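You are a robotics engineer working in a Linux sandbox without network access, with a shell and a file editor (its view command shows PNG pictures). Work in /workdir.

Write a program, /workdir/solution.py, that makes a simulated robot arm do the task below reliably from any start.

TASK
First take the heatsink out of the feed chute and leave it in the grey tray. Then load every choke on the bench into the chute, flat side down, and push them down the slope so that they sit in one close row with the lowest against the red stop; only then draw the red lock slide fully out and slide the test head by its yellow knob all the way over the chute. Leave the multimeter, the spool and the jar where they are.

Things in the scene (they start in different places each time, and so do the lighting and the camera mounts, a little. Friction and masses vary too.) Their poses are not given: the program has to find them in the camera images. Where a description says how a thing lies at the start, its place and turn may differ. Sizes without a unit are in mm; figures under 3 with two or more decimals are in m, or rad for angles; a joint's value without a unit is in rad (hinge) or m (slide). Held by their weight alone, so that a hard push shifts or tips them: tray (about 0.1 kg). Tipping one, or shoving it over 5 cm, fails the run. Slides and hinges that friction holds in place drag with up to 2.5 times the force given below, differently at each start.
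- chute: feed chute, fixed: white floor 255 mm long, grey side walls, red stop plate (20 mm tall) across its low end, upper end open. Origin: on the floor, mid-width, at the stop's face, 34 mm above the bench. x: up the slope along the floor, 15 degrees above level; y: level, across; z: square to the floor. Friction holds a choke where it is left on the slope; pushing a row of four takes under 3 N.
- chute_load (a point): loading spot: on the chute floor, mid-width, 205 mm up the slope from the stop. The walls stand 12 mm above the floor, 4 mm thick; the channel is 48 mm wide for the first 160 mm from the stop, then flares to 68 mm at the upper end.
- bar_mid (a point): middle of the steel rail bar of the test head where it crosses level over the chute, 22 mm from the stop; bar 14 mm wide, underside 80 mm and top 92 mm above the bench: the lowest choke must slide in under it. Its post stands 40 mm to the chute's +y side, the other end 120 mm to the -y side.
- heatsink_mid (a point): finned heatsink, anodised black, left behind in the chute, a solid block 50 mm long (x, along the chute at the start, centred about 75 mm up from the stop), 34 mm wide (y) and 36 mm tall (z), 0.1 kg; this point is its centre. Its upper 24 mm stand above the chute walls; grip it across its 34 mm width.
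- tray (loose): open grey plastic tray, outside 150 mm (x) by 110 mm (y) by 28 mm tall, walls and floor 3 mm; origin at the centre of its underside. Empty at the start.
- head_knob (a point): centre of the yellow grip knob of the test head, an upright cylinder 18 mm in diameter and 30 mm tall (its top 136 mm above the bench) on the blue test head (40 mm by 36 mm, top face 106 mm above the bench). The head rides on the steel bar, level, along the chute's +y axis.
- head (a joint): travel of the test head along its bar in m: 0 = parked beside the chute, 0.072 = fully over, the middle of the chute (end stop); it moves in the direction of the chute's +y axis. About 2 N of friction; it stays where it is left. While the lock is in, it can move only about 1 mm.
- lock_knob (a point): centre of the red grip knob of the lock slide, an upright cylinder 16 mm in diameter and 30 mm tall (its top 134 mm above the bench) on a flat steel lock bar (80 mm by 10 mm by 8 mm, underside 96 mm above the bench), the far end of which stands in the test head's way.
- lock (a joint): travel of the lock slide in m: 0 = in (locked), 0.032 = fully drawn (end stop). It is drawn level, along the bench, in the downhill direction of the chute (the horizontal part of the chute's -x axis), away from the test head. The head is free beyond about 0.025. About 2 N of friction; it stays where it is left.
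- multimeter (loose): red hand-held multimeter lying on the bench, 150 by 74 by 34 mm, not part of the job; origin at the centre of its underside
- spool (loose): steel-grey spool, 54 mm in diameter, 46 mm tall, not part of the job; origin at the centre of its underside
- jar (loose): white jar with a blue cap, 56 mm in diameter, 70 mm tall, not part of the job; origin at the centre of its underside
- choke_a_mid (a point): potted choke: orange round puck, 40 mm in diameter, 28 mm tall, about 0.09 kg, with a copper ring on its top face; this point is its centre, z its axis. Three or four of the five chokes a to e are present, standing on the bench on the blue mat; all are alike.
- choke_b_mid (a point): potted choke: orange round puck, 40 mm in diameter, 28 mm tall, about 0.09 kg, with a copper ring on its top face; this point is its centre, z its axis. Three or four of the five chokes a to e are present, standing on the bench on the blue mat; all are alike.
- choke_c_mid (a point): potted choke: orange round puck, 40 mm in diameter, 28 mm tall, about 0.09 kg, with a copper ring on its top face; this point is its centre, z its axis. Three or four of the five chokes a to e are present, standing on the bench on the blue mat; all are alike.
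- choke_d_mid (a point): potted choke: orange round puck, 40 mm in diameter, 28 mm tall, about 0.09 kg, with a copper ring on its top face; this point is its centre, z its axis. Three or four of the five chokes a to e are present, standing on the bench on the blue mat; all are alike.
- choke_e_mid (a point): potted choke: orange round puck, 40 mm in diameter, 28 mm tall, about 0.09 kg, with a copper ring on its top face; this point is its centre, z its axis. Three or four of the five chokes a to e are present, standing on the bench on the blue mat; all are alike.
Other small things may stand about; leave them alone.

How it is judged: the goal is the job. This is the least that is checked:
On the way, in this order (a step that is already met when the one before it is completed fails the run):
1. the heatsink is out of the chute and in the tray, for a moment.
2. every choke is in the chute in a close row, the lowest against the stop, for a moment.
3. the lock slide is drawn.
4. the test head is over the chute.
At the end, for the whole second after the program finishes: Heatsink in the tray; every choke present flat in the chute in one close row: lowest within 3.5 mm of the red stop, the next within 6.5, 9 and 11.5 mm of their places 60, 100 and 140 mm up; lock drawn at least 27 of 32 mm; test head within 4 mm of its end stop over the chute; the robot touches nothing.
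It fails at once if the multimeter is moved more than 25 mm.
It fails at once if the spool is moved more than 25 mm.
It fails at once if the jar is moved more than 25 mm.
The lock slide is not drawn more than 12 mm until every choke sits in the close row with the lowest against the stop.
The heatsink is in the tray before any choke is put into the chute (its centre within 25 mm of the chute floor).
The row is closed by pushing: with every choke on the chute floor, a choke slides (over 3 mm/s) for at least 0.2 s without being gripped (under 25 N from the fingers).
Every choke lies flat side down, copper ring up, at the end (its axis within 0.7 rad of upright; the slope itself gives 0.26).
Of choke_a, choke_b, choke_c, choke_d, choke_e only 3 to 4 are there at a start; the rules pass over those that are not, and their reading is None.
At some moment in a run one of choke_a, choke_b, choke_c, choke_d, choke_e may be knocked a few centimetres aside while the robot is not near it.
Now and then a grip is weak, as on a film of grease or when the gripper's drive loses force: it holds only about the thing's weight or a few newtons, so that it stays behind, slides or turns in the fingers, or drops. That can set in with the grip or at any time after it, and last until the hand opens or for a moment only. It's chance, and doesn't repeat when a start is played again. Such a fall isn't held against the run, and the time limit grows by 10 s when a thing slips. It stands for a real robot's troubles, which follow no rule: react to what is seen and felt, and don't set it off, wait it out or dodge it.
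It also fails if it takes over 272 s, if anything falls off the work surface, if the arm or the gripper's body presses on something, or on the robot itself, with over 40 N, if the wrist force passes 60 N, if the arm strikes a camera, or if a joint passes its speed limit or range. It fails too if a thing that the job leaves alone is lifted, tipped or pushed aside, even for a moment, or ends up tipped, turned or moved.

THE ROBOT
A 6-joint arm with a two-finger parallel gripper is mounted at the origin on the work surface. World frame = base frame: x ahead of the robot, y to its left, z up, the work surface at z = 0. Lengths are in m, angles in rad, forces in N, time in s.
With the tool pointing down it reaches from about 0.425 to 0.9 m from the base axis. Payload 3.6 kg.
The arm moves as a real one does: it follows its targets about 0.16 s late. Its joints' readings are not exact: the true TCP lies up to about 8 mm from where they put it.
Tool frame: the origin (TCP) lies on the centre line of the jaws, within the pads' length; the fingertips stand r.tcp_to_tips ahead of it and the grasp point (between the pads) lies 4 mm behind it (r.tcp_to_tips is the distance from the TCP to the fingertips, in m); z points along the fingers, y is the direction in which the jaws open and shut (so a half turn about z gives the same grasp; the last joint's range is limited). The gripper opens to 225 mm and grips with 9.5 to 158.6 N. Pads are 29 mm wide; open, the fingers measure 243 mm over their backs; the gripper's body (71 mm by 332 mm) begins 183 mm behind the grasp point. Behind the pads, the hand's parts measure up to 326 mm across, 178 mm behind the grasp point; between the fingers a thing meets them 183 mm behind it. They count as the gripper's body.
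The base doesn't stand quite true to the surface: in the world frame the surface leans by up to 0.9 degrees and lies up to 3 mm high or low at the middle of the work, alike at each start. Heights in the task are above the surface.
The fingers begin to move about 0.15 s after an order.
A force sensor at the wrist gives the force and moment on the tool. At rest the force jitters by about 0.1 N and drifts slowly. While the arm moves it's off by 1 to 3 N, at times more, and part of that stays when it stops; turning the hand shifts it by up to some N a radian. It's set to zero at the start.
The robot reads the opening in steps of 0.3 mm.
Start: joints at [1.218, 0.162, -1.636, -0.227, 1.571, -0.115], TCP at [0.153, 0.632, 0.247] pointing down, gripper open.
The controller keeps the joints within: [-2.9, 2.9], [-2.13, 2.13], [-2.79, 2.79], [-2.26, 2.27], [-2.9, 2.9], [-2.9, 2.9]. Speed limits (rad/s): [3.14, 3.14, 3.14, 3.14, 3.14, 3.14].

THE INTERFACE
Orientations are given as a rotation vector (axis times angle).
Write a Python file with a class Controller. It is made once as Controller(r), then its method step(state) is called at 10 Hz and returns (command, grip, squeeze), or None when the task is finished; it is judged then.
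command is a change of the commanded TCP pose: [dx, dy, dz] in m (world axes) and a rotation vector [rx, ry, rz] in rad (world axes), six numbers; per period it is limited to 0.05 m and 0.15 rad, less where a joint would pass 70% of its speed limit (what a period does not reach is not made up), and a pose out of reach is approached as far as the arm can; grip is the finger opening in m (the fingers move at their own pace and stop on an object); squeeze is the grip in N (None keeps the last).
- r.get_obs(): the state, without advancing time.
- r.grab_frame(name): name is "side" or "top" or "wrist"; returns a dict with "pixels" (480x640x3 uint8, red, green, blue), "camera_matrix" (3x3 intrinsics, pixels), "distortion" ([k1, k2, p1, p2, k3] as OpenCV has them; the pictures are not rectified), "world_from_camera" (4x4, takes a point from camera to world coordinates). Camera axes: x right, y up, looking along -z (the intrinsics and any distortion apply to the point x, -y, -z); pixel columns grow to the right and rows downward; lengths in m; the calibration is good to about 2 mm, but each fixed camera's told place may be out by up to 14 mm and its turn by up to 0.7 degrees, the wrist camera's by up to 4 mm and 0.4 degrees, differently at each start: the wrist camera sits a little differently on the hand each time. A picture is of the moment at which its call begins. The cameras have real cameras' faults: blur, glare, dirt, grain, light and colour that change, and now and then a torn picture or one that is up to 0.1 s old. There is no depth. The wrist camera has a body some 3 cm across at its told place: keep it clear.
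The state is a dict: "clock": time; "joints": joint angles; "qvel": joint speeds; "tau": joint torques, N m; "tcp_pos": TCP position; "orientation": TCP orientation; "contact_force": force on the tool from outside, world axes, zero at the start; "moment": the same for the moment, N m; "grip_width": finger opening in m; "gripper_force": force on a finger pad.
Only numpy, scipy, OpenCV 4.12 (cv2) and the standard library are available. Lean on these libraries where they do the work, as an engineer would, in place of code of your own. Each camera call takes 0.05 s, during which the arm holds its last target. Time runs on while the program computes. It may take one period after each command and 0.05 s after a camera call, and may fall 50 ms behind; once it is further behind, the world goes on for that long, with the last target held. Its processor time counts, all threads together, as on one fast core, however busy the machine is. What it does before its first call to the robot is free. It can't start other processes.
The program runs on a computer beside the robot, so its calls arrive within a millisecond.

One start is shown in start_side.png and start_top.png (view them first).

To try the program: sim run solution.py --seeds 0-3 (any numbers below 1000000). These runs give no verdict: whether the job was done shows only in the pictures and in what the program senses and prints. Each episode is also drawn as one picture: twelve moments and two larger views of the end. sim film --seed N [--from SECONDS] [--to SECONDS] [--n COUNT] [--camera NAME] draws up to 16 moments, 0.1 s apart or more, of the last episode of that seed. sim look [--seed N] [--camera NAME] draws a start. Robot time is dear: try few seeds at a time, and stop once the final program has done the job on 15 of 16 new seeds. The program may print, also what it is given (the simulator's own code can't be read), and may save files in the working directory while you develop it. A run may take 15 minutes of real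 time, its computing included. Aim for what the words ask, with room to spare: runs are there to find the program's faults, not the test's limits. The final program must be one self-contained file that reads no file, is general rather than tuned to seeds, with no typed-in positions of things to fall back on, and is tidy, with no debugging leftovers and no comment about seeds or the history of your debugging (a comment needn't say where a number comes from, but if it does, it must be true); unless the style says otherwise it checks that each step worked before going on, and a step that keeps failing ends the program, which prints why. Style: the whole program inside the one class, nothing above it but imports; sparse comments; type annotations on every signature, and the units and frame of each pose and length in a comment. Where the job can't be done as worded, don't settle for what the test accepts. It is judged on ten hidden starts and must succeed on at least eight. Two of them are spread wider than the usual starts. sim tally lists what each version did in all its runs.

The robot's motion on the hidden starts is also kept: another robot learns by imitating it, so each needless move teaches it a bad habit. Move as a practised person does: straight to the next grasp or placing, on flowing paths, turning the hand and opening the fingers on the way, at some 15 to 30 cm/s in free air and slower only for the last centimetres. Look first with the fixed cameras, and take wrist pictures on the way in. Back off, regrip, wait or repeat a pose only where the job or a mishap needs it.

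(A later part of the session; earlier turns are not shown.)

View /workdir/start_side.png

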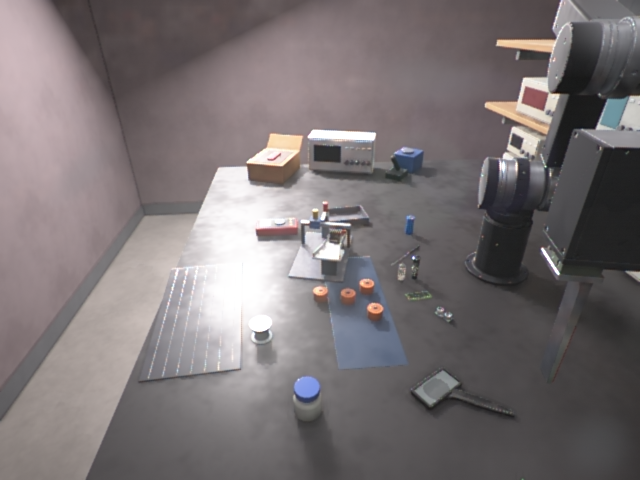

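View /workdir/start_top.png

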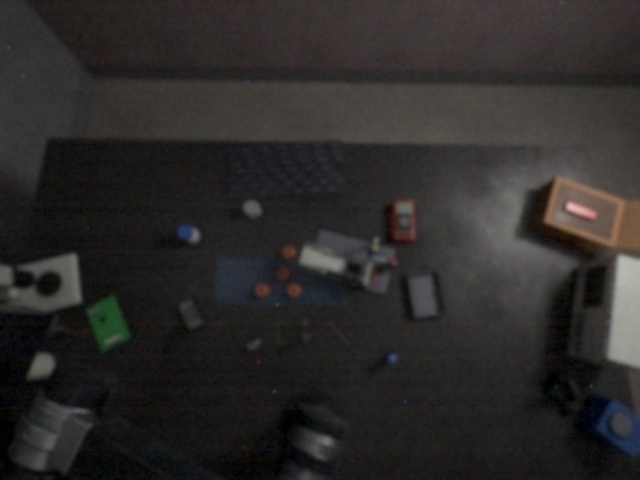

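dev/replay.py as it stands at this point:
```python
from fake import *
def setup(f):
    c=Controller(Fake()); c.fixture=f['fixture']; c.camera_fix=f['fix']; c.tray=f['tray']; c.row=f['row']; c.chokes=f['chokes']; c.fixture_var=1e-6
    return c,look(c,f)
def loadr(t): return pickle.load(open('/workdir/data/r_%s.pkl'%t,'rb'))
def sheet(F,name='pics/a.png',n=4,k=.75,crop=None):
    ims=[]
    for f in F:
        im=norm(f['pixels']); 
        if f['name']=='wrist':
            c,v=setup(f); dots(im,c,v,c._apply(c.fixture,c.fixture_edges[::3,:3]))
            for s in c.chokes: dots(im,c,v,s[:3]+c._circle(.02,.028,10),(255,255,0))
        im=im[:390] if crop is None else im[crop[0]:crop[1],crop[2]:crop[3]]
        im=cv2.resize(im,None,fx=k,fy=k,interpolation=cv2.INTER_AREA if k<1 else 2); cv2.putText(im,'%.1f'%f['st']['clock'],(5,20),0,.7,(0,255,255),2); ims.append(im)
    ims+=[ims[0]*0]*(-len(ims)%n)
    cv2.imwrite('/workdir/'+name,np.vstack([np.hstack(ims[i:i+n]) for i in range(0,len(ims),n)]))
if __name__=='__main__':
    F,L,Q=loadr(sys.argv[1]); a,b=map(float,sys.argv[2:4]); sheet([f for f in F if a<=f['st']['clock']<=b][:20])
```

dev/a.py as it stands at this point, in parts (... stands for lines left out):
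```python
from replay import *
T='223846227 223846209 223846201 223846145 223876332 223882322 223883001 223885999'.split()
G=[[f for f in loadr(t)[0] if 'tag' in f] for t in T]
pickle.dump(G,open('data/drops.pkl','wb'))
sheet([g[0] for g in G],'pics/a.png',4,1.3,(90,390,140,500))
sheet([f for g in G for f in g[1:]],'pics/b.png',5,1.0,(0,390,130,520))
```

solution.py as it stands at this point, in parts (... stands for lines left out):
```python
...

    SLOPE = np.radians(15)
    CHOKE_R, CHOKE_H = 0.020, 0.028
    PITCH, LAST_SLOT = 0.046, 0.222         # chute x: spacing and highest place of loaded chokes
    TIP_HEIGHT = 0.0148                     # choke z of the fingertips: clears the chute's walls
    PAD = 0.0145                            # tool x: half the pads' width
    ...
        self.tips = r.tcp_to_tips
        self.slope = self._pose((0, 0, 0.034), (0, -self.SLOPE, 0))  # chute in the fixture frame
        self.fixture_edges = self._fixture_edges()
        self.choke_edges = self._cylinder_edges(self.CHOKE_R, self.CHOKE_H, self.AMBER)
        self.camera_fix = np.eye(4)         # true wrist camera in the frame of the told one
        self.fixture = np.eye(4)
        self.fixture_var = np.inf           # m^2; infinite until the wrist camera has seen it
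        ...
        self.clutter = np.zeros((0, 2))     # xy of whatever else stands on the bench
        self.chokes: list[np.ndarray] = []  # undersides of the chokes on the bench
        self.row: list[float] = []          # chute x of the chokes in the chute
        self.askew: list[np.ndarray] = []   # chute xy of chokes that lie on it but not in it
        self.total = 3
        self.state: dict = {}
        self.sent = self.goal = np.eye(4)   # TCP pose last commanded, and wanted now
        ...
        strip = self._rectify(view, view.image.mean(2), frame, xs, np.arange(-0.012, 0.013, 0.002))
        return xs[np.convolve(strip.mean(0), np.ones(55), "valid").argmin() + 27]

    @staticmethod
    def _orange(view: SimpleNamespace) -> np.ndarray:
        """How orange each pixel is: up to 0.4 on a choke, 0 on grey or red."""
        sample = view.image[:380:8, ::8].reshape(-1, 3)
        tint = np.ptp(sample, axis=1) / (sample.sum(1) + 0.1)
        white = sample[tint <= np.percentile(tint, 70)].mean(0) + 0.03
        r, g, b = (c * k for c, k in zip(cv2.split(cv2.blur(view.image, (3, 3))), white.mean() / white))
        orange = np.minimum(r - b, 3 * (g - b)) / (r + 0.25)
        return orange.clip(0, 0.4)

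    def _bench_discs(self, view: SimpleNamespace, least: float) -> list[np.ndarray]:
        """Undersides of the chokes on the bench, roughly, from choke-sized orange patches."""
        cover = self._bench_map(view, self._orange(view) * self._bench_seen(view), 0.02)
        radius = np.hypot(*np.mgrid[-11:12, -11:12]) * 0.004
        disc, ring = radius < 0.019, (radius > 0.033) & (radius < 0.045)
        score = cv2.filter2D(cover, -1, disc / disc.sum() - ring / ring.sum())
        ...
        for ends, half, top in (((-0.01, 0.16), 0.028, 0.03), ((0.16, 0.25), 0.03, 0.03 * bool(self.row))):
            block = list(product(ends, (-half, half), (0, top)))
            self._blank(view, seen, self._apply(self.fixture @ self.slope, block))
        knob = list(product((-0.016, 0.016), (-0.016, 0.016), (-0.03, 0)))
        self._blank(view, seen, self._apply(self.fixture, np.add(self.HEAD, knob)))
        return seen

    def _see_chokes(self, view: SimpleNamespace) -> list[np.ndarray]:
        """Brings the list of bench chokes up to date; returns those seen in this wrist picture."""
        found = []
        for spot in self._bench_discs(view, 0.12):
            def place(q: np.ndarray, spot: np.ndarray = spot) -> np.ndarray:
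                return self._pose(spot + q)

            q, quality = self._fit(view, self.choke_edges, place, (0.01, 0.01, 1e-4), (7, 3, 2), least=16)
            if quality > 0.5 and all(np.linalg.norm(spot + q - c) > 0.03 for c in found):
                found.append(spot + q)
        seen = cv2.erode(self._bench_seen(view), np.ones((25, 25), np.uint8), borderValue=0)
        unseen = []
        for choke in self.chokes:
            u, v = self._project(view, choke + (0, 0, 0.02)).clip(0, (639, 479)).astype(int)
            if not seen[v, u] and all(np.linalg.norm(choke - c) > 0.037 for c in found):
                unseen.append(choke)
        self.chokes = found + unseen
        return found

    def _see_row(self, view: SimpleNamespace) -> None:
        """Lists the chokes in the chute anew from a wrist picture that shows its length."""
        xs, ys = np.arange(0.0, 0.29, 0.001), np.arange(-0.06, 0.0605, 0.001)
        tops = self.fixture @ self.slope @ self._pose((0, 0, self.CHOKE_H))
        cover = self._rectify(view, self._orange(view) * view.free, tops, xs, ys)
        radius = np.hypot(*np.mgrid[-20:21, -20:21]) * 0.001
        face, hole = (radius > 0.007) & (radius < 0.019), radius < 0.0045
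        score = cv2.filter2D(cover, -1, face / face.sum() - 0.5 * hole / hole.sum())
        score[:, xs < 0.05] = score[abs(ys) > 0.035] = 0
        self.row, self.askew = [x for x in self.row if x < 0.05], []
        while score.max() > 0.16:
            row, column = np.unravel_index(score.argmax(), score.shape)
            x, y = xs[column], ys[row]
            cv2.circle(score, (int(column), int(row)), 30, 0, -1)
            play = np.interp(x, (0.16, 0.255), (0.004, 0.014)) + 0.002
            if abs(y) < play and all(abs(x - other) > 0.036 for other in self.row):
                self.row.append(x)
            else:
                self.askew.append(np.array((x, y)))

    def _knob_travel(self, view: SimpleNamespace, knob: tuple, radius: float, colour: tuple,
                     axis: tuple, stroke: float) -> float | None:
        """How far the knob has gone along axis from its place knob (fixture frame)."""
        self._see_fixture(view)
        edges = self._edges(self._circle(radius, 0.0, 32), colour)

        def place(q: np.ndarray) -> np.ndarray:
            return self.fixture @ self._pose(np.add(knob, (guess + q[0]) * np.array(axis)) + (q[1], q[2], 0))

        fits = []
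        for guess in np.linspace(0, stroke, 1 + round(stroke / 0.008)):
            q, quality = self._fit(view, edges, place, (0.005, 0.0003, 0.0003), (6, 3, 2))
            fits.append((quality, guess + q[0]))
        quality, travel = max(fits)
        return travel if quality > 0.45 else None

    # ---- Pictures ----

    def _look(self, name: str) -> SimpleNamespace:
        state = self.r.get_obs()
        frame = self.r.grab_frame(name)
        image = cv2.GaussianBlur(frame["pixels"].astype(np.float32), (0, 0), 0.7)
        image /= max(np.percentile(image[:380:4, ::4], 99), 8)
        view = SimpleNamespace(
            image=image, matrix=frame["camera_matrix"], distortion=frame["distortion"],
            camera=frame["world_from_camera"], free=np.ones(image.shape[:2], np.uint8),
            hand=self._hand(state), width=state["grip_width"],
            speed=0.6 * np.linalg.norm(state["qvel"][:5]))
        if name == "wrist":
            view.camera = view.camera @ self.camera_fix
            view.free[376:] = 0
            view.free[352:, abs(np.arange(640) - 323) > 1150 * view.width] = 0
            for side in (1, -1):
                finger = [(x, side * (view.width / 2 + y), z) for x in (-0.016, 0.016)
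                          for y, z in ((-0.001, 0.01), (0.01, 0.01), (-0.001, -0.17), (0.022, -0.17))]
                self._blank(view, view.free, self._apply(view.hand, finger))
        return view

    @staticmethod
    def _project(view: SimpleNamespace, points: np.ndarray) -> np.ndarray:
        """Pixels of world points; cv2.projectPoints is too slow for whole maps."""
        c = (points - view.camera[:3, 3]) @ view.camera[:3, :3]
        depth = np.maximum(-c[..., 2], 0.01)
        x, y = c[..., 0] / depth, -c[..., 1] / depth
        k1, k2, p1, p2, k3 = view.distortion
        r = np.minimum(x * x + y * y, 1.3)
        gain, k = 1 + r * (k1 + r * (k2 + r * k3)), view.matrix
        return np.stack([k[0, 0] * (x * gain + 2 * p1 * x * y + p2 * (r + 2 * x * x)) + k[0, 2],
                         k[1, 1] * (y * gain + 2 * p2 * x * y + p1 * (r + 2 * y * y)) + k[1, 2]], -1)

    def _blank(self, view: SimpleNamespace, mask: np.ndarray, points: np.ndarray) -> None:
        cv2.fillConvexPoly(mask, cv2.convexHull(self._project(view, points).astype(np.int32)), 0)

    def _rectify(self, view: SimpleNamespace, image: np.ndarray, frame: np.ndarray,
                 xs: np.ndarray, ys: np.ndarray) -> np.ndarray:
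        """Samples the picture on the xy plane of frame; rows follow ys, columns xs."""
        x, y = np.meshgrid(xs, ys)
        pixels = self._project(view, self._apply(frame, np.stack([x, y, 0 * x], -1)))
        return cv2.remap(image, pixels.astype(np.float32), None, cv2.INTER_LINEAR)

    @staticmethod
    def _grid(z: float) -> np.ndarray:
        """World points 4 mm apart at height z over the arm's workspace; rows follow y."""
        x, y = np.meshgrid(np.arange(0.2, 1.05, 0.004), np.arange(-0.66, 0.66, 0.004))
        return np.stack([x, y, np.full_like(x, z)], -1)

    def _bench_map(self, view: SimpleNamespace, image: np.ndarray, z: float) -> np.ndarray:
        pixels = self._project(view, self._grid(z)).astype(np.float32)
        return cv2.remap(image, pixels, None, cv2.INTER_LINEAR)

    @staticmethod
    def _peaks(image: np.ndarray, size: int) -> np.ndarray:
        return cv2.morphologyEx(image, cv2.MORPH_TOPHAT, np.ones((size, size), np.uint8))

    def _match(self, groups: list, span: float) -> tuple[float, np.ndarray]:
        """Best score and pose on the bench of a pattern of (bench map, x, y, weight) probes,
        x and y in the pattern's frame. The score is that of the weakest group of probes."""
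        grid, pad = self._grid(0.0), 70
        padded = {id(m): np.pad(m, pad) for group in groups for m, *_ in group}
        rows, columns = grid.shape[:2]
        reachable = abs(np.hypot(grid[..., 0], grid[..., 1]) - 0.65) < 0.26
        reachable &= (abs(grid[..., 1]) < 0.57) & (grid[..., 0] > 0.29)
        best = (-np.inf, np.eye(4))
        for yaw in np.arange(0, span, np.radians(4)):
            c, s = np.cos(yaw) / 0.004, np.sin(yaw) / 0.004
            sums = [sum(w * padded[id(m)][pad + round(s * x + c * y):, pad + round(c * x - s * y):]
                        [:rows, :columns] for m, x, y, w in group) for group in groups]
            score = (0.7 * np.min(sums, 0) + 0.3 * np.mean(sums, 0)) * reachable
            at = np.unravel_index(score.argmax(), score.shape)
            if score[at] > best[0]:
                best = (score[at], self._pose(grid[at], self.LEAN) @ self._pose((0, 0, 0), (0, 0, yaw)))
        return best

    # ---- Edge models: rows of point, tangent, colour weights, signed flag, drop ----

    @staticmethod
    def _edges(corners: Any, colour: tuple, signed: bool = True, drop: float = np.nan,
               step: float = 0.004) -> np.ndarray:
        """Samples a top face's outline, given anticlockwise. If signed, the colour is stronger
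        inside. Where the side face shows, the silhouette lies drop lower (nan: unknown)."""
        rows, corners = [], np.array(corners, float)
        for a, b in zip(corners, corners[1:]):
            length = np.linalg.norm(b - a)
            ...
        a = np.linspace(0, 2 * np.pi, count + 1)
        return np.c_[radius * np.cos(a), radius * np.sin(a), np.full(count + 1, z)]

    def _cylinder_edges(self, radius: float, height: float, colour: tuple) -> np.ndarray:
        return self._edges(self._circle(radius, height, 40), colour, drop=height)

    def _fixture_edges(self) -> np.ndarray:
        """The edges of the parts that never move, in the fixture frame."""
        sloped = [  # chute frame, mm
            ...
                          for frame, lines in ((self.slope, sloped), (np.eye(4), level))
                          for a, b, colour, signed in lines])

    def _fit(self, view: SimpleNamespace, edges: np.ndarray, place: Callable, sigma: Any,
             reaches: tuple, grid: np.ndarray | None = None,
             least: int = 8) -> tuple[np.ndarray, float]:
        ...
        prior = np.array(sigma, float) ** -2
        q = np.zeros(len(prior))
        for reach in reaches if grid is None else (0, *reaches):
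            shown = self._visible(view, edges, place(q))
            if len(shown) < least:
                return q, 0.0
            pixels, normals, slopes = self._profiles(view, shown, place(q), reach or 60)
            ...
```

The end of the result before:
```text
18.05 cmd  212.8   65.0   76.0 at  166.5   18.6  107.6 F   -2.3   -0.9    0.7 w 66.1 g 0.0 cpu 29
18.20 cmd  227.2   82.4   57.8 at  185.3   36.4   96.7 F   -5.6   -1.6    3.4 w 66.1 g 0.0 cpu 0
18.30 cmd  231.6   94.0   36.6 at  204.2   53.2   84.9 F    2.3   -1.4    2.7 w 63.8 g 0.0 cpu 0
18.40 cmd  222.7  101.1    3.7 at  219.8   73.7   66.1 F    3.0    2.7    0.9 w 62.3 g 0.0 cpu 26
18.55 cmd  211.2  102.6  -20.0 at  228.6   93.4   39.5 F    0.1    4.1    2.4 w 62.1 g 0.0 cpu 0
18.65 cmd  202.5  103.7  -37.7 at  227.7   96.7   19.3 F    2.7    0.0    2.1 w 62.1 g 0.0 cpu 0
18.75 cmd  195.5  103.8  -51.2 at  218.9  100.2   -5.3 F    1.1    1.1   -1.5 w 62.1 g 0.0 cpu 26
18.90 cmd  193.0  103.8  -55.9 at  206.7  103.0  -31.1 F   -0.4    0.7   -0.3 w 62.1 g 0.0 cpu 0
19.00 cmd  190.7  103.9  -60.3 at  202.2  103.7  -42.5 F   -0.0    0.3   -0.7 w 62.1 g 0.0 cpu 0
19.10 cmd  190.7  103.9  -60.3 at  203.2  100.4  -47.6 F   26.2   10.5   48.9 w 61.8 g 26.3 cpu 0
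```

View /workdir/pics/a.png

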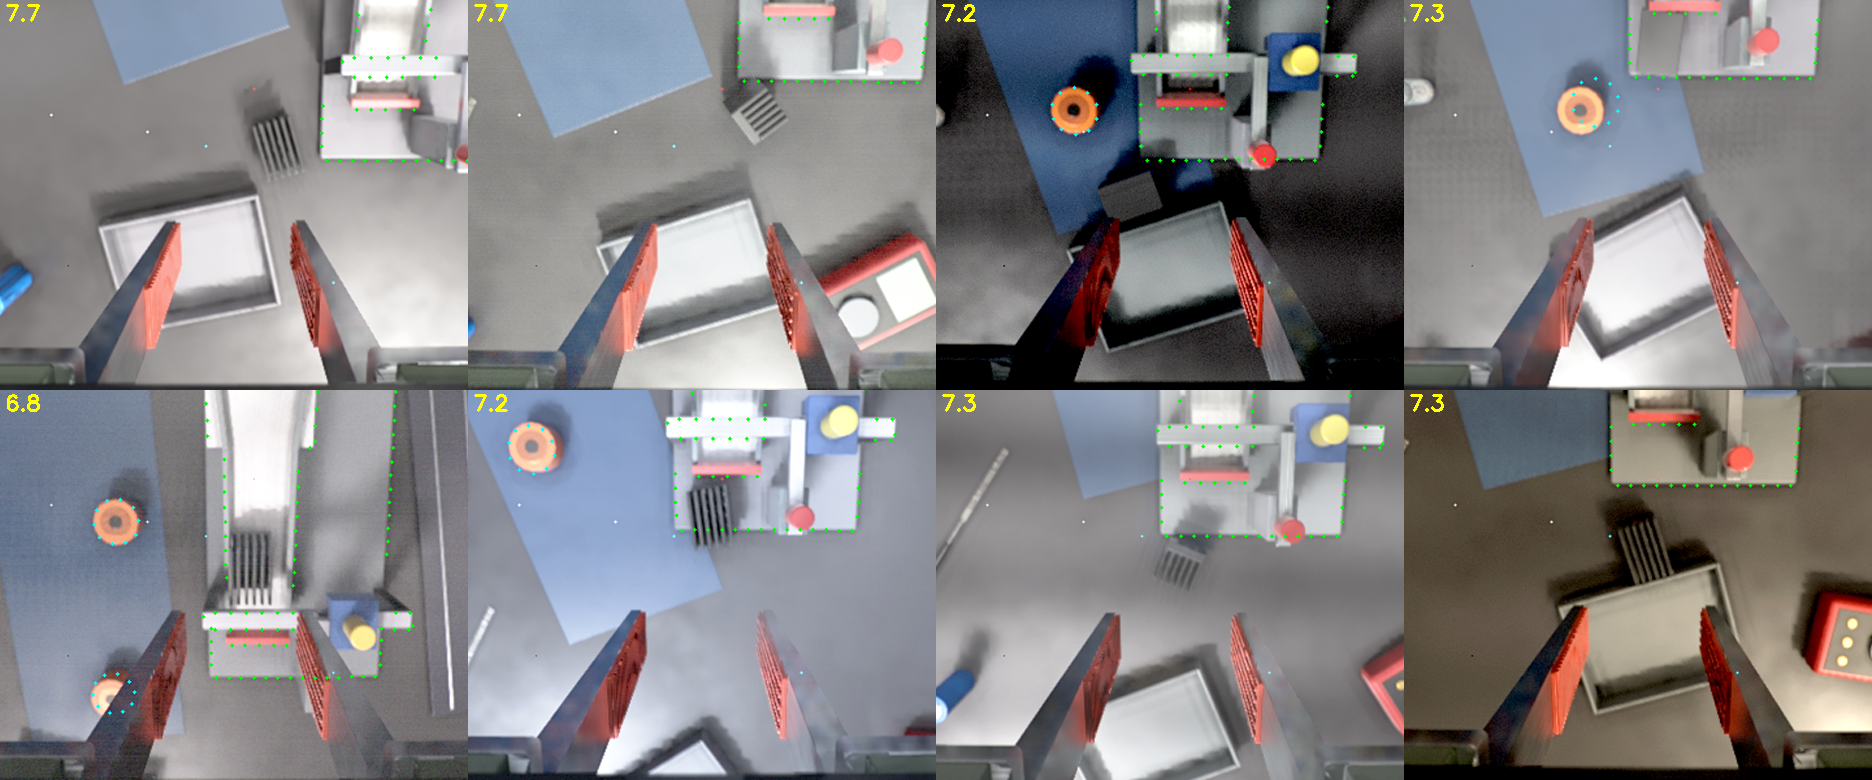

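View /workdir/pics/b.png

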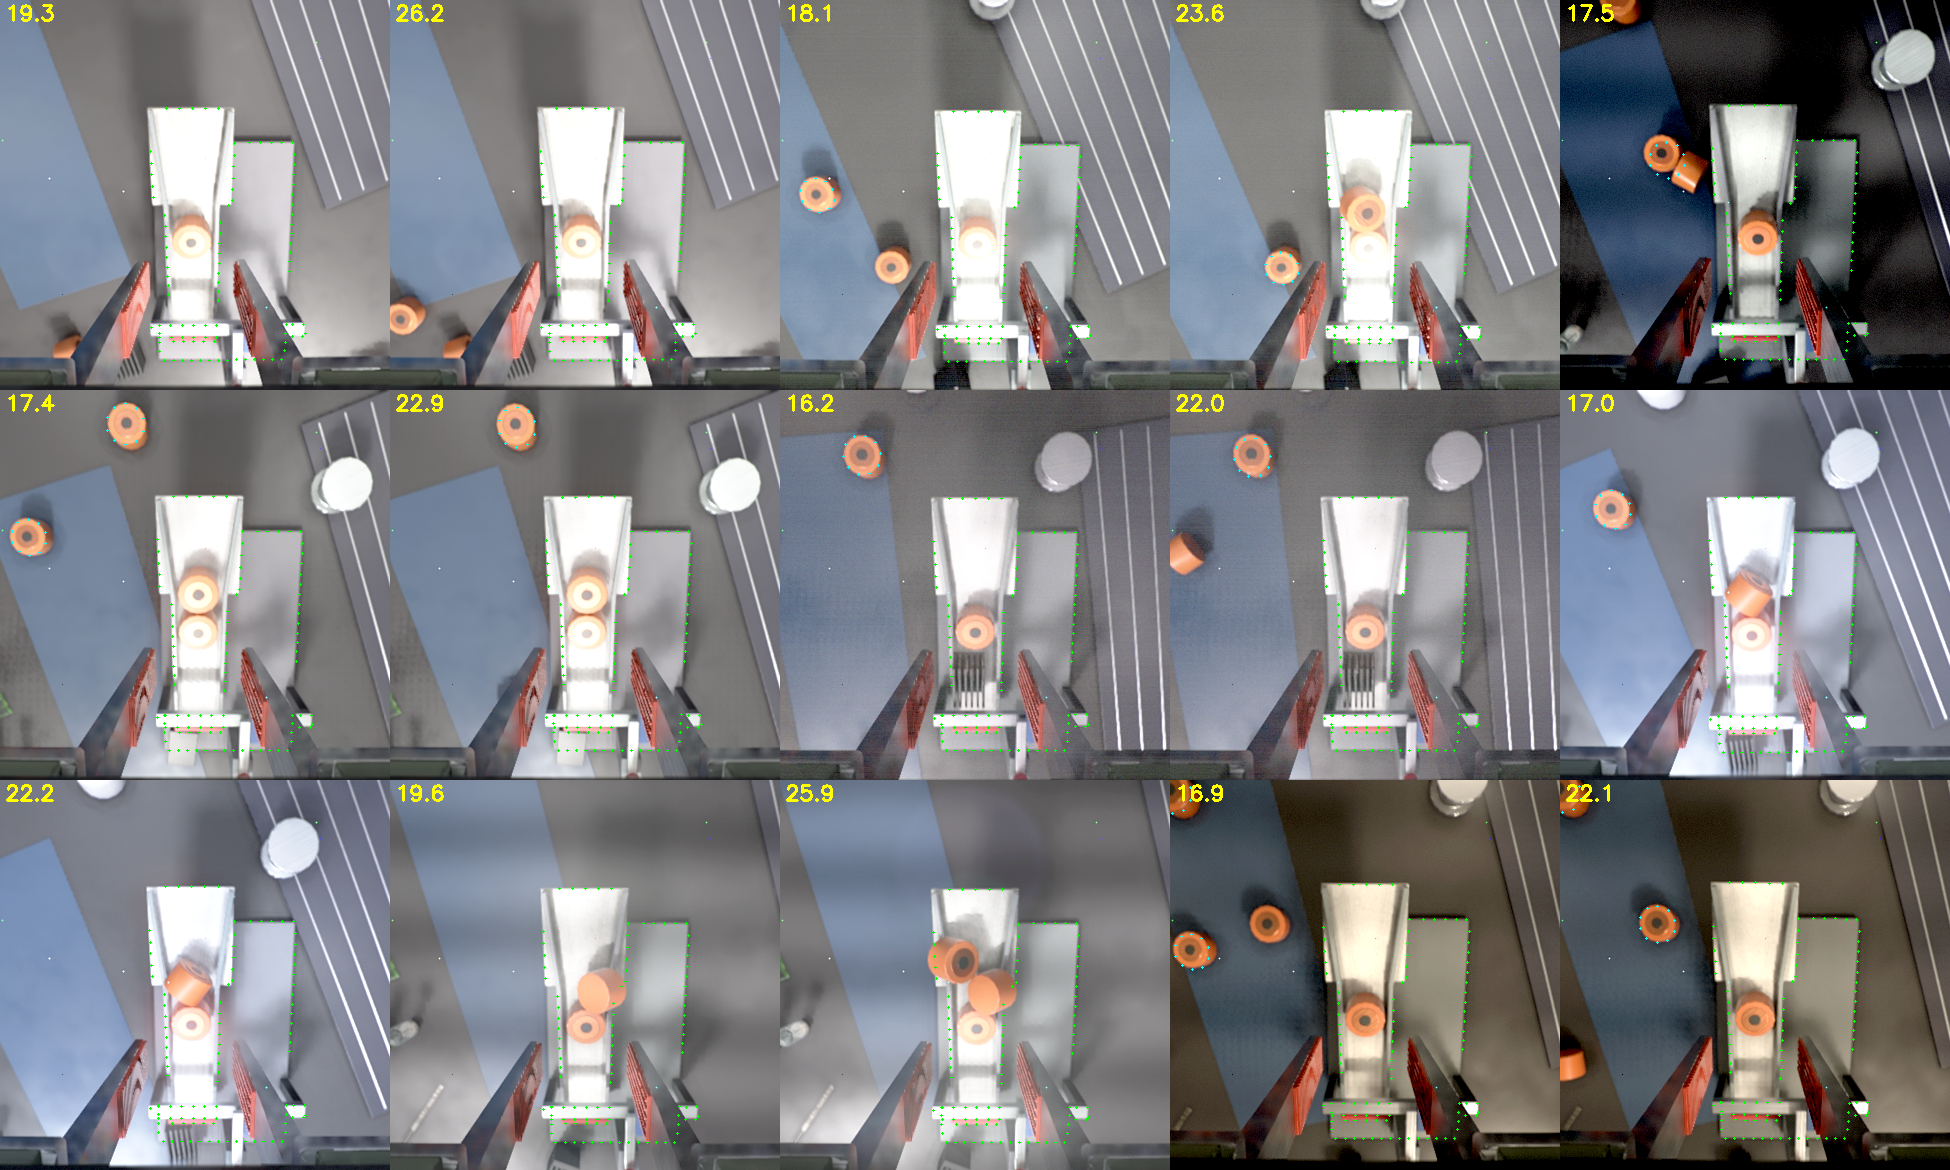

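```bash
cd /workdir; cp solution.py dev/v1.py; python3 - <<'E'
s=open('solution.py').read()
def rep(a,b):
    global s
    assert s.count(a)>=1,a
    s=s.replace(a,b)
def block(a,b,new):
    global s
    i=s.index(a); j=s.index(b,i); s=s[:i]+new+s[j:]

rep("PITCH, LAST_SLOT = 0.046, 0.222 ","PITCH, LAST_SLOT = 0.048, 0.226 ")
rep("""        self.askew: list[np.ndarray] = []   # chute xy of chokes that lie on it but not in it
""","""        self.askew: list[np.ndarray] = []   # poses of chokes that are tipped, perched or upside down
""")
rep("""        self.choke_edges = self._cylinder_edges(self.CHOKE_R, self.CHOKE_H, self.AMBER)
""","""        self.rims = np.vstack([self._circle(self.CHOKE_R, z, 32) for z in (0, self.CHOKE_H)])
        self.choke_edges = self._edges(self.rims[33:], self.AMBER, drop=self.CHOKE_H)
""")
block("    def _cylinder_edges(","    def _fixture_edges(",'''    def _tipped_choke_edges(self, view: SimpleNamespace, pose: np.ndarray) -> np.ndarray:
        """Silhouette of a choke in any pose, with the rim and hole of the face that shows."""
        hull = cv2.convexHull(self._project(view, self._apply(pose, self.rims)).astype(np.float32),
                              clockwise=True, returnPoints=False)[:, 0]
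        parts = [self._edges(self.rims[[*hull, hull[0]]], self.AMBER, drop=0)]
        eye = self._apply(np.linalg.inv(pose), view.camera[:3, 3]) - (0, 0, self.CHOKE_H / 2)
        facing = eye[2] / np.linalg.norm(eye)
        if 0.12 < abs(facing) < 0.96:
            rim = self._edges(self.rims[33:] if facing > 0 else self.rims[:33], (0.6, 1, 0), False, 0)
            parts.append(rim[rim[:, :2] @ eye[:2] > 0])
        if facing > 0.25:
            parts.append(self._edges(self._circle(0.0058, self.CHOKE_H, 18)[::-1], self.AMBER, drop=0))
        return np.vstack(parts)

''')
block("        rows, corners = [], np.array(corners, float)","    @staticmethod\n    def _circle",'''        corners = np.array(corners, float)
        sides = np.diff(corners, axis=0)
        lengths = np.linalg.norm(sides, axis=1)
        counts = np.where(lengths > 1e-6, np.maximum(1, (lengths / step).round()), 0).astype(int)
        side = np.repeat(np.arange(len(sides)), counts)
        share = (np.arange(len(side)) - (np.cumsum(counts) - counts)[side] + 0.5) / counts[side]
        return np.c_[corners[side] + share[:, None] * sides[side], sides[side] / lengths[side, None],
                     np.tile((*colour, signed, drop), (len(side), 1))]

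''')
rep("def _fit(self, view: SimpleNamespace, edges: np.ndarray, place","def _fit(self, view: SimpleNamespace, edges: np.ndarray | Callable, place")
rep("            shown = self._visible(view, edges, place(q))\n","            shown = self._visible(view, edges(view, place(q)) if callable(edges) else edges, place(q))\n")
rep("""        cover = self._bench_map(view, self._orange(view) * self._bench_seen(view), 0.02)
""","""        cover = self._bench_map(view, self._orange(view) * self._bench_seen(view), 0.01)
        cover = cv2.GaussianBlur(cover, (0, 0), 1.2 * (view.name == "wrist") + 0.1)
""")
rep("            image=image, matrix","            name=name, image=image, matrix")
rep("""    @staticmethod
    def _orange(view""","""    @staticmethod
    def _orange(view""")
rep('''        sample = view.image[:380:8''','''        if view.orange is not None:
            return view.orange
        sample = view.image[:380:8''')
rep("        return orange.clip(0, 0.4)\n","        view.orange = orange.clip(0, 0.4)\n        return view.orange\n")
rep("hand=self._hand(state), width=state[\"grip_width\"],","hand=self._hand(state), width=state[\"grip_width\"], orange=None,")
block("    def _see_chokes(","    def _knob_travel(",'''    def _see_chokes(self, view: SimpleNamespace) -> list[np.ndarray]:
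        """Brings the list of bench chokes up to date; returns those seen in this wrist picture."""
        found, patches = [], self._bench_discs(view, 0.11)
        for spot in patches:
            pose = self._standing_choke(view, self._pose(spot))
            if pose is not None and all(np.linalg.norm(pose[:3, 3] - c) > 0.03 for c in found):
                found.append(pose[:3, 3])
        seen = cv2.erode(self._bench_seen(view), np.ones((31, 31), np.uint8), borderValue=0)
        kept = []
        for choke in self.chokes:
            u, v = self._project(view, choke + (0, 0, 0.02)).clip(0, (639, 479)).astype(int)
            possible = not seen[v, u] or any(np.linalg.norm(choke - p) < 0.025 for p in patches)
            if possible and all(np.linalg.norm(choke - c) > 0.037 for c in found):
                kept.append(choke)
        self.chokes = found + kept
        return found

    def _standing_choke(self, view: SimpleNamespace, guess: np.ndarray,
                        least: float = 0.6) -> np.ndarray | None:
        """Pose of a choke that stands ring up on the xy plane of guess, near its origin."""
        def place(q: np.ndarray) -> np.ndarray:
            return guess @ self._pose((*q, 0))

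        q, quality = self._fit(view, self.choke_edges, place, (0.01, 0.01), (8, 4, 2), least=14)
        pose = place(q)
        return pose if quality > least and self._orange_at(view, pose, 0.002) < 0.17 else None

    def _orange_at(self, view: SimpleNamespace, pose: np.ndarray, radius: float) -> float:
        """How orange a circle about the middle of a choke's top face is."""
        pixels = self._project(view, self._apply(pose, self._circle(radius, self.CHOKE_H, 8)))
        return cv2.remap(self._orange(view), pixels[None].astype(np.float32), None, cv2.INTER_LINEAR).mean()

    def _see_everything(self, view: SimpleNamespace) -> None:
        """Explains every orange patch in a still wrist picture as a choke, however it lies."""
        chute = self.fixture @ self.slope
        rest = self._orange(view) * view.free
        self._blank(view, rest, self._head_knob_corners())
        standing = self._see_chokes(view)
        for pose in [*map(self._pose, standing), *(chute @ self._pose((x, 0, 0)) for x in self.row if x < 0.05)]:
            self._blank(view, rest, self._apply(pose, self.rims * 1.1))
        self.row = [x for x in self.row if x < 0.05 or not self._in_view(view, self._apply(chute, (x, 0, 0.02)))]
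        self.askew = [pose for pose in self.askew if not self._in_view(view, self._centre(pose))]
        for _ in range(4):
            blobs = cv2.GaussianBlur(rest, (0, 0), 9)
            row, column = np.unravel_index(blobs.argmax(), blobs.shape)
            if blobs[row, column] < 0.16:
                break
            pose, quality = self._any_choke(view, (column, row))
            cv2.circle(rest, (int(column), int(row)), 12, 0, -1)
            self._blank(view, rest, self._apply(pose, self.rims * 1.1))
            if quality < 0.45 or not self._in_view(view, self._centre(pose)):
                continue
            x, y, _ = self._apply(np.linalg.inv(chute), self._centre(pose))
            play = np.interp(x, (0.16, 0.255), (0.004, 0.014)) + 0.003
            self.chokes = [c for c in self.chokes if np.linalg.norm((c - self._centre(pose))[:2]) > 0.025]
            if 0 < x < 0.255 and abs(y) < play and pose[:3, 2] @ chute[:3, 2] > 0.98:
                if all(abs(x - other) > 0.03 for other in self.row):
                    self.row.append(x)
            elif pose[2, 2] > 0.98 and not self._over_chute(self._centre(pose)):
                self.chokes.append(self._on_bench(self._centre(pose), 0)[:3, 3])
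            else:
                self.askew.append(pose)

    def _any_choke(self, view: SimpleNamespace, pixel: tuple) -> tuple[np.ndarray, float]:
        """Best pose, and its quality, for the choke seen at pixel, from many starting tilts."""
        x, y = cv2.undistortPoints(np.array([[pixel]], float), view.matrix, np.array(view.distortion))[0, 0]
        eye, ray = view.camera[:3, 3], view.camera[:3, :3] @ (x, -y, -1)
        for floor, height in ((self.fixture @ self.slope, 0.022), (self.fixture, 0.019)):
            up = floor[:3, 2]
            centre = eye + ray * (height + up @ (floor[:3, 3] - eye)) / (up @ ray)
            if self._over_chute(centre):
                break
        middle = self._pose((0, 0, -self.CHOKE_H / 2))

        def refine(frame: np.ndarray, reaches: tuple) -> tuple[float, np.ndarray]:
            def place(q: np.ndarray) -> np.ndarray:
                return self._shifted(frame, q) @ middle

            q, quality = self._fit(view, self._tipped_choke_edges, place,
                                   (0.008, 0.008, 0.004, 0.2, 0.2, 0.2), reaches)
            eye_z = self._apply(np.linalg.inv(place(q)), eye)[2]
            inside = self._apply(place(q), [(0, 0, 0.014), (0, 0, 0 if eye_z < 0 else 0.014)])
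            u, v = self._project(view, inside[1]).clip(0, (639, 479)).astype(int)
            hole_underneath = eye_z < 0 and self._orange(view)[v, u] < 0.15
            return quality - 0.3 * hole_underneath, self._shifted(frame, q)

        tilts = [(0, 0, 0), (np.pi, 0, 0)] + [
            (t * np.cos(a), t * np.sin(a), 0) for t in (0.6, 1.25, 1.9, 2.55) for a in np.arange(8) * np.pi / 4]
        base = self._shifted(floor, (*(centre - floor[:3, 3]), 0, 0, 0))
        fits = sorted((refine(base @ self._pose((0, 0, 0), tilt), (9, 5, 3)) for tilt in tilts),
                      key=lambda fit: -fit[0])
        quality, frame = max((refine(frame, (4, 2)) for _, frame in fits[:5]), key=lambda fit: fit[0])
        return frame @ middle, quality

    def _find_heatsink(self, view: SimpleNamespace, near: np.ndarray) -> tuple[float, np.ndarray]:
        """Score (1 is convincing) and pose, on what it rests on, of a heatsink dropped near a
        point; y is across its narrow side. Looks for its fins, or else for a plain face's outline."""
        span = np.arange(-0.14, 0.14, 0.001)
        level = np.log(view.image.mean(2) + 0.08)
        hidden = (view.free == 0) | (np.ptp(view.image, axis=2) > 0.1 + 0.45 * view.image.max(2))
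        wave = np.exp(2j * np.pi * span / 0.0062)[:, None]
        best = (0.0, self._on_bench(near, 0))
        for turn in np.radians(np.arange(-90, 90, 6)):
            frame = self._on_bench(near, turn) @ self._pose((0, 0, 0.04))
            flat, bad = (self._rectify(view, image, frame, span, span) for image in (level, np.float32(~hidden)))
            dx, dy = (cv2.Sobel(flat, cv2.CV_32F, k, 1 - k, scale=0.25) * (bad > 0.9) for k in (1, 0))
            fins = np.hypot(*(cv2.blur(part, (36, 31)) for part in ((dy * wave).real, (dy * wave).imag)))
            ends, sides = (cv2.dilate(abs(cv2.blur(d.clip(-0.15, 0.15), size)), np.ones((3, 3)))
                           for d, size in ((dx, (1, 29)), (dy, (43, 1))))
            outline = np.min([np.roll(ends, k, 1) for k in (-25, 25)] + [np.roll(sides, k, 0) for k in (-17, 17)], 0)
            outline -= cv2.blur(np.hypot(dx, dy), (38, 23))
            score = np.maximum(fins / 0.03, outline / 0.03) * (cv2.blur(bad, (30, 24)) > 0.85)
            row, column = np.unravel_index(score.argmax(), score.shape)
            if score[row, column] > best[0]:
                best = (score[row, column], frame @ self._pose((span[column], span[row], 0)))
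                self.dbg = (fins[row, column], outline[row, column])
        return best

    def _in_view(self, view: SimpleNamespace, point: np.ndarray) -> bool:
        u, v = self._project(view, point).astype(int)
        return 25 < u < 615 and 25 < v < 355 and view.free[v - 8:v + 9, u - 8:u + 9].all()

    def _over_chute(self, point: np.ndarray) -> bool:
        x, y, z = self._apply(np.linalg.inv(self.fixture @ self.slope), point)
        return -0.005 < x < 0.26 and abs(y) < 0.04 and z > 0

    def _centre(self, choke: np.ndarray) -> np.ndarray:
        return self._apply(choke, (0, 0, self.CHOKE_H / 2))

    def _head_knob_corners(self) -> np.ndarray:
        box = list(product((-0.016, 0.016), (-0.016, 0.016), (-0.03, 0)))
        return self._apply(self.fixture, np.add(self.HEAD, box))

''')
rep("""        knob = list(product((-0.016, 0.016), (-0.016, 0.016), (-0.03, 0)))
        self._blank(view, seen, self._apply(self.fixture, np.add(self.HEAD, knob)))
""","""        self._blank(view, seen, self._head_knob_corners())
""")
open('solution.py','w').write(s)
E
cat > dev/a.py <<'E'
from replay import *
G=pickle.load(open('data/drops.pkl','rb'))
F=[f for g in G for f in g[1:]]+[f for f in loadr('223684251')[0] if 22.5<f['st']['clock']<24.5]
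ims=[]
for f in F:
    c,v=setup(f); c.chokes=[]; c.row=[]; ac=c._any_choke; res=[]
    def g(*a): r=ac(*a); res.append(r); return r
    c._any_choke=g; t=time.time(); c._see_everything(v)
    print(round(f['st']['clock'],1),round(time.time()-t,2),'row',np.round(c.row,3),'bench',len(c.chokes),'askew',len(c.askew),[(round(q,2),int(np.degrees(np.arccos(p[2,2]))),(c._apply(np.linalg.inv(c.fixture@c.slope),c._centre(p))*1e3).round().tolist()) for p,q in res])
    im=cv2.resize(norm(f['pixels']),None,fx=2,fy=2,interpolation=2)
    for p,q in res: dots(im,c,v,c._apply(p,c._tipped_choke_edges(v,p)[:,:3]),(255,0,0) if q>.45 else (0,0,0),2)
    for s in c.chokes: dots(im,c,v,s+c.rims[33::2],(0,255,0),2)
    ims.append(im[220:600,400:780] if len(ims)!=8 else im[220:600,240:620])
ims+=[ims[0]*0]*(-len(ims)%5)
cv2.imwrite('pics/b.png',np.vstack([np.hstack(ims[i:i+5]) for i in range(0,len(ims),5)]))
ims=[]
for g in G:
    f=g[0]; c,v=setup(f); t=time.time(); sc,p=c._find_heatsink(v,f['st']['tcp_pos']+f['fixture'][:3,0]*.03); print(sc,c.dbg,time.time()-t)
    im=norm(f['pixels']); dots(im,c,v,c._apply(p,[(x,y,0) for x in np.linspace(-.025,.025,6) for y in(-.017,.017)])); ims.append(im[40:390,100:540])
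cv2.imwrite('pics/a.png',np.vstack([np.hstack(ims[i:i+4]) for i in range(0,len(ims),4)]))
E
python3 dev/a.py
```

View /workdir/pics/a.png

View /workdir/pics/b.png

```text
19.3 0.13 row [] bench 0 askew 0 [(np.float64(0.4), 54, [150.0, 4.0, 21.0])]
26.2 0.13 row [] bench 1 askew 0 [(np.float64(0.4), 56, [150.0, 4.0, 21.0])]
18.1 0.13 row [] bench 2 askew 0 [(np.float64(0.4), 161, [149.0, 4.0, 21.0])]
23.6 0.12 row [] bench 1 askew 1 [(np.float64(0.93), 22, [163.0, 6.0, 16.0])]
17.5 0.45 row [] bench 0 askew 3 [(np.float64(0.95), 116, [350.0, 140.0, -110.0]), (np.float64(0.85), 156, [136.0, -3.0, 25.0]), (np.float64(0.63), 171, [174.0, 78.0, -64.0]), (np.float64(0.97), 16, [191.0, 109.0, -75.0])]
17.4 0.23 row [] bench 2 askew 1 [(np.float64(0.38), 90, [178.0, -3.0, 23.0]), (np.float64(0.46), 82, [138.0, 4.0, 23.0])]
22.9 0.23 row [] bench 1 askew 0 [(np.float64(0.41), 78, [175.0, -0.0, 22.0]), (np.float64(0.45), 82, [138.0, 3.0, 24.0])]
16.2 0.42 row [0.127] bench 2 askew 0 [(np.float64(0.74), 127, [66.0, -380.0, -34.0]), (np.float64(0.77), 127, [121.0, -375.0, -49.0]), (np.float64(0.9), 13, [127.0, 1.0, 10.0]), (np.float64(0.85), 126, [170.0, -370.0, -60.0])]
22.0 0.43 row [0.127] bench 1 askew 1 [(np.float64(0.73), 54, [53.0, -381.0, -30.0]), (np.float64(0.76), 143, [186.0, 211.0, -64.0]), (np.float64(0.78), 126, [104.0, -376.0, -44.0]), (np.float64(0.91), 14, [127.0, 1.0, 9.0])]
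17.0 0.23 row [] bench 1 askew 2 [(np.float64(0.83), 79, [167.0, 4.0, 14.0]), (np.float64(0.59), 167, [130.0, 1.0, 23.0])]
22.2 0.34 row [] bench 0 askew 3 [(np.float64(1.0), 176, [74.0, 348.0, -41.0]), (np.float64(0.8), 79, [167.0, 3.0, 15.0]), (np.float64(0.66), 17, [128.0, 2.0, 21.0])]
19.6 0.23 row [0.127] bench 0 askew 1 [(np.float64(0.93), 141, [160.0, -16.0, 14.0]), (np.float64(0.74), 21, [127.0, -1.0, 14.0])]
25.9 0.34 row [] bench 0 askew 3 [(np.float64(0.96), 139, [159.0, -16.0, 13.0]), (np.float64(0.76), 50, [192.0, 21.0, 14.0]), (np.float64(0.74), 162, [125.0, -0.0, 19.0])]
16.9 0.44 row [] bench 3 askew 2 [(np.float64(0.91), 157, [133.0, 1.0, 24.0]), (np.float64(0.59), 88, [113.0, 307.0, -48.0]), (np.float64(0.27), 70, [-2.0, 354.0, -15.0]), (np.float64(0.21), 146, [303.0, 71.0, -97.0])]
22.1 0.43 row [] bench 2 askew 3 [(np.float64(0.89), 156, [133.0, 1.0, 23.0]), (np.float64(0.97), 93, [37.0, 235.0, -29.0]), (np.float64(0.58), 92, [113.0, 307.0, -47.0]), (np.float64(0.3), 68, [5.0, 354.0, -17.0])]
23.0 0.23 row [] bench 1 askew 2 [(np.float64(0.49), 101, [114.0, 0.0, 22.0]), (np.float64(0.77), 5, [87.0, -0.0, 16.0])]
24.0 0.22 row [0.095] bench 0 askew 0 [(np.float64(1.0), 3, [351.0, 330.0, -109.0]), (np.float64(0.77), 19, [95.0, 2.0, 19.0])]
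9.501720676098472 (np.float64(0.28505162028295417), np.float32(-0.3362742)) 0.2696695327758789
5.857977769278523 (np.float64(0.17573933307835568), np.float32(-0.23594368)) 0.2678828239440918
3.365588460698506 (np.float64(0.10096765382095517), np.float32(-0.21821502)) 0.2721099853515625
2.872015953063965 (np.float64(0.002152256837281945), np.float32(0.08616047)) 0.27879905700683594
6.388274587829449 (np.float64(0.19164823763488348), np.float32(-0.31597856)) 0.28323793411254883
11.511948743192036 (np.float64(0.34535846229576106), np.float32(-0.43306535)) 0.2798757553100586
2.14661005323354 (np.float64(0.0643983015970062), np.float32(-0.0943379)) 0.26259350776672363
11.811451000483402 (np.float64(0.35434353001450203), np.float32(-0.44782758)) 0.27675938606262207
```

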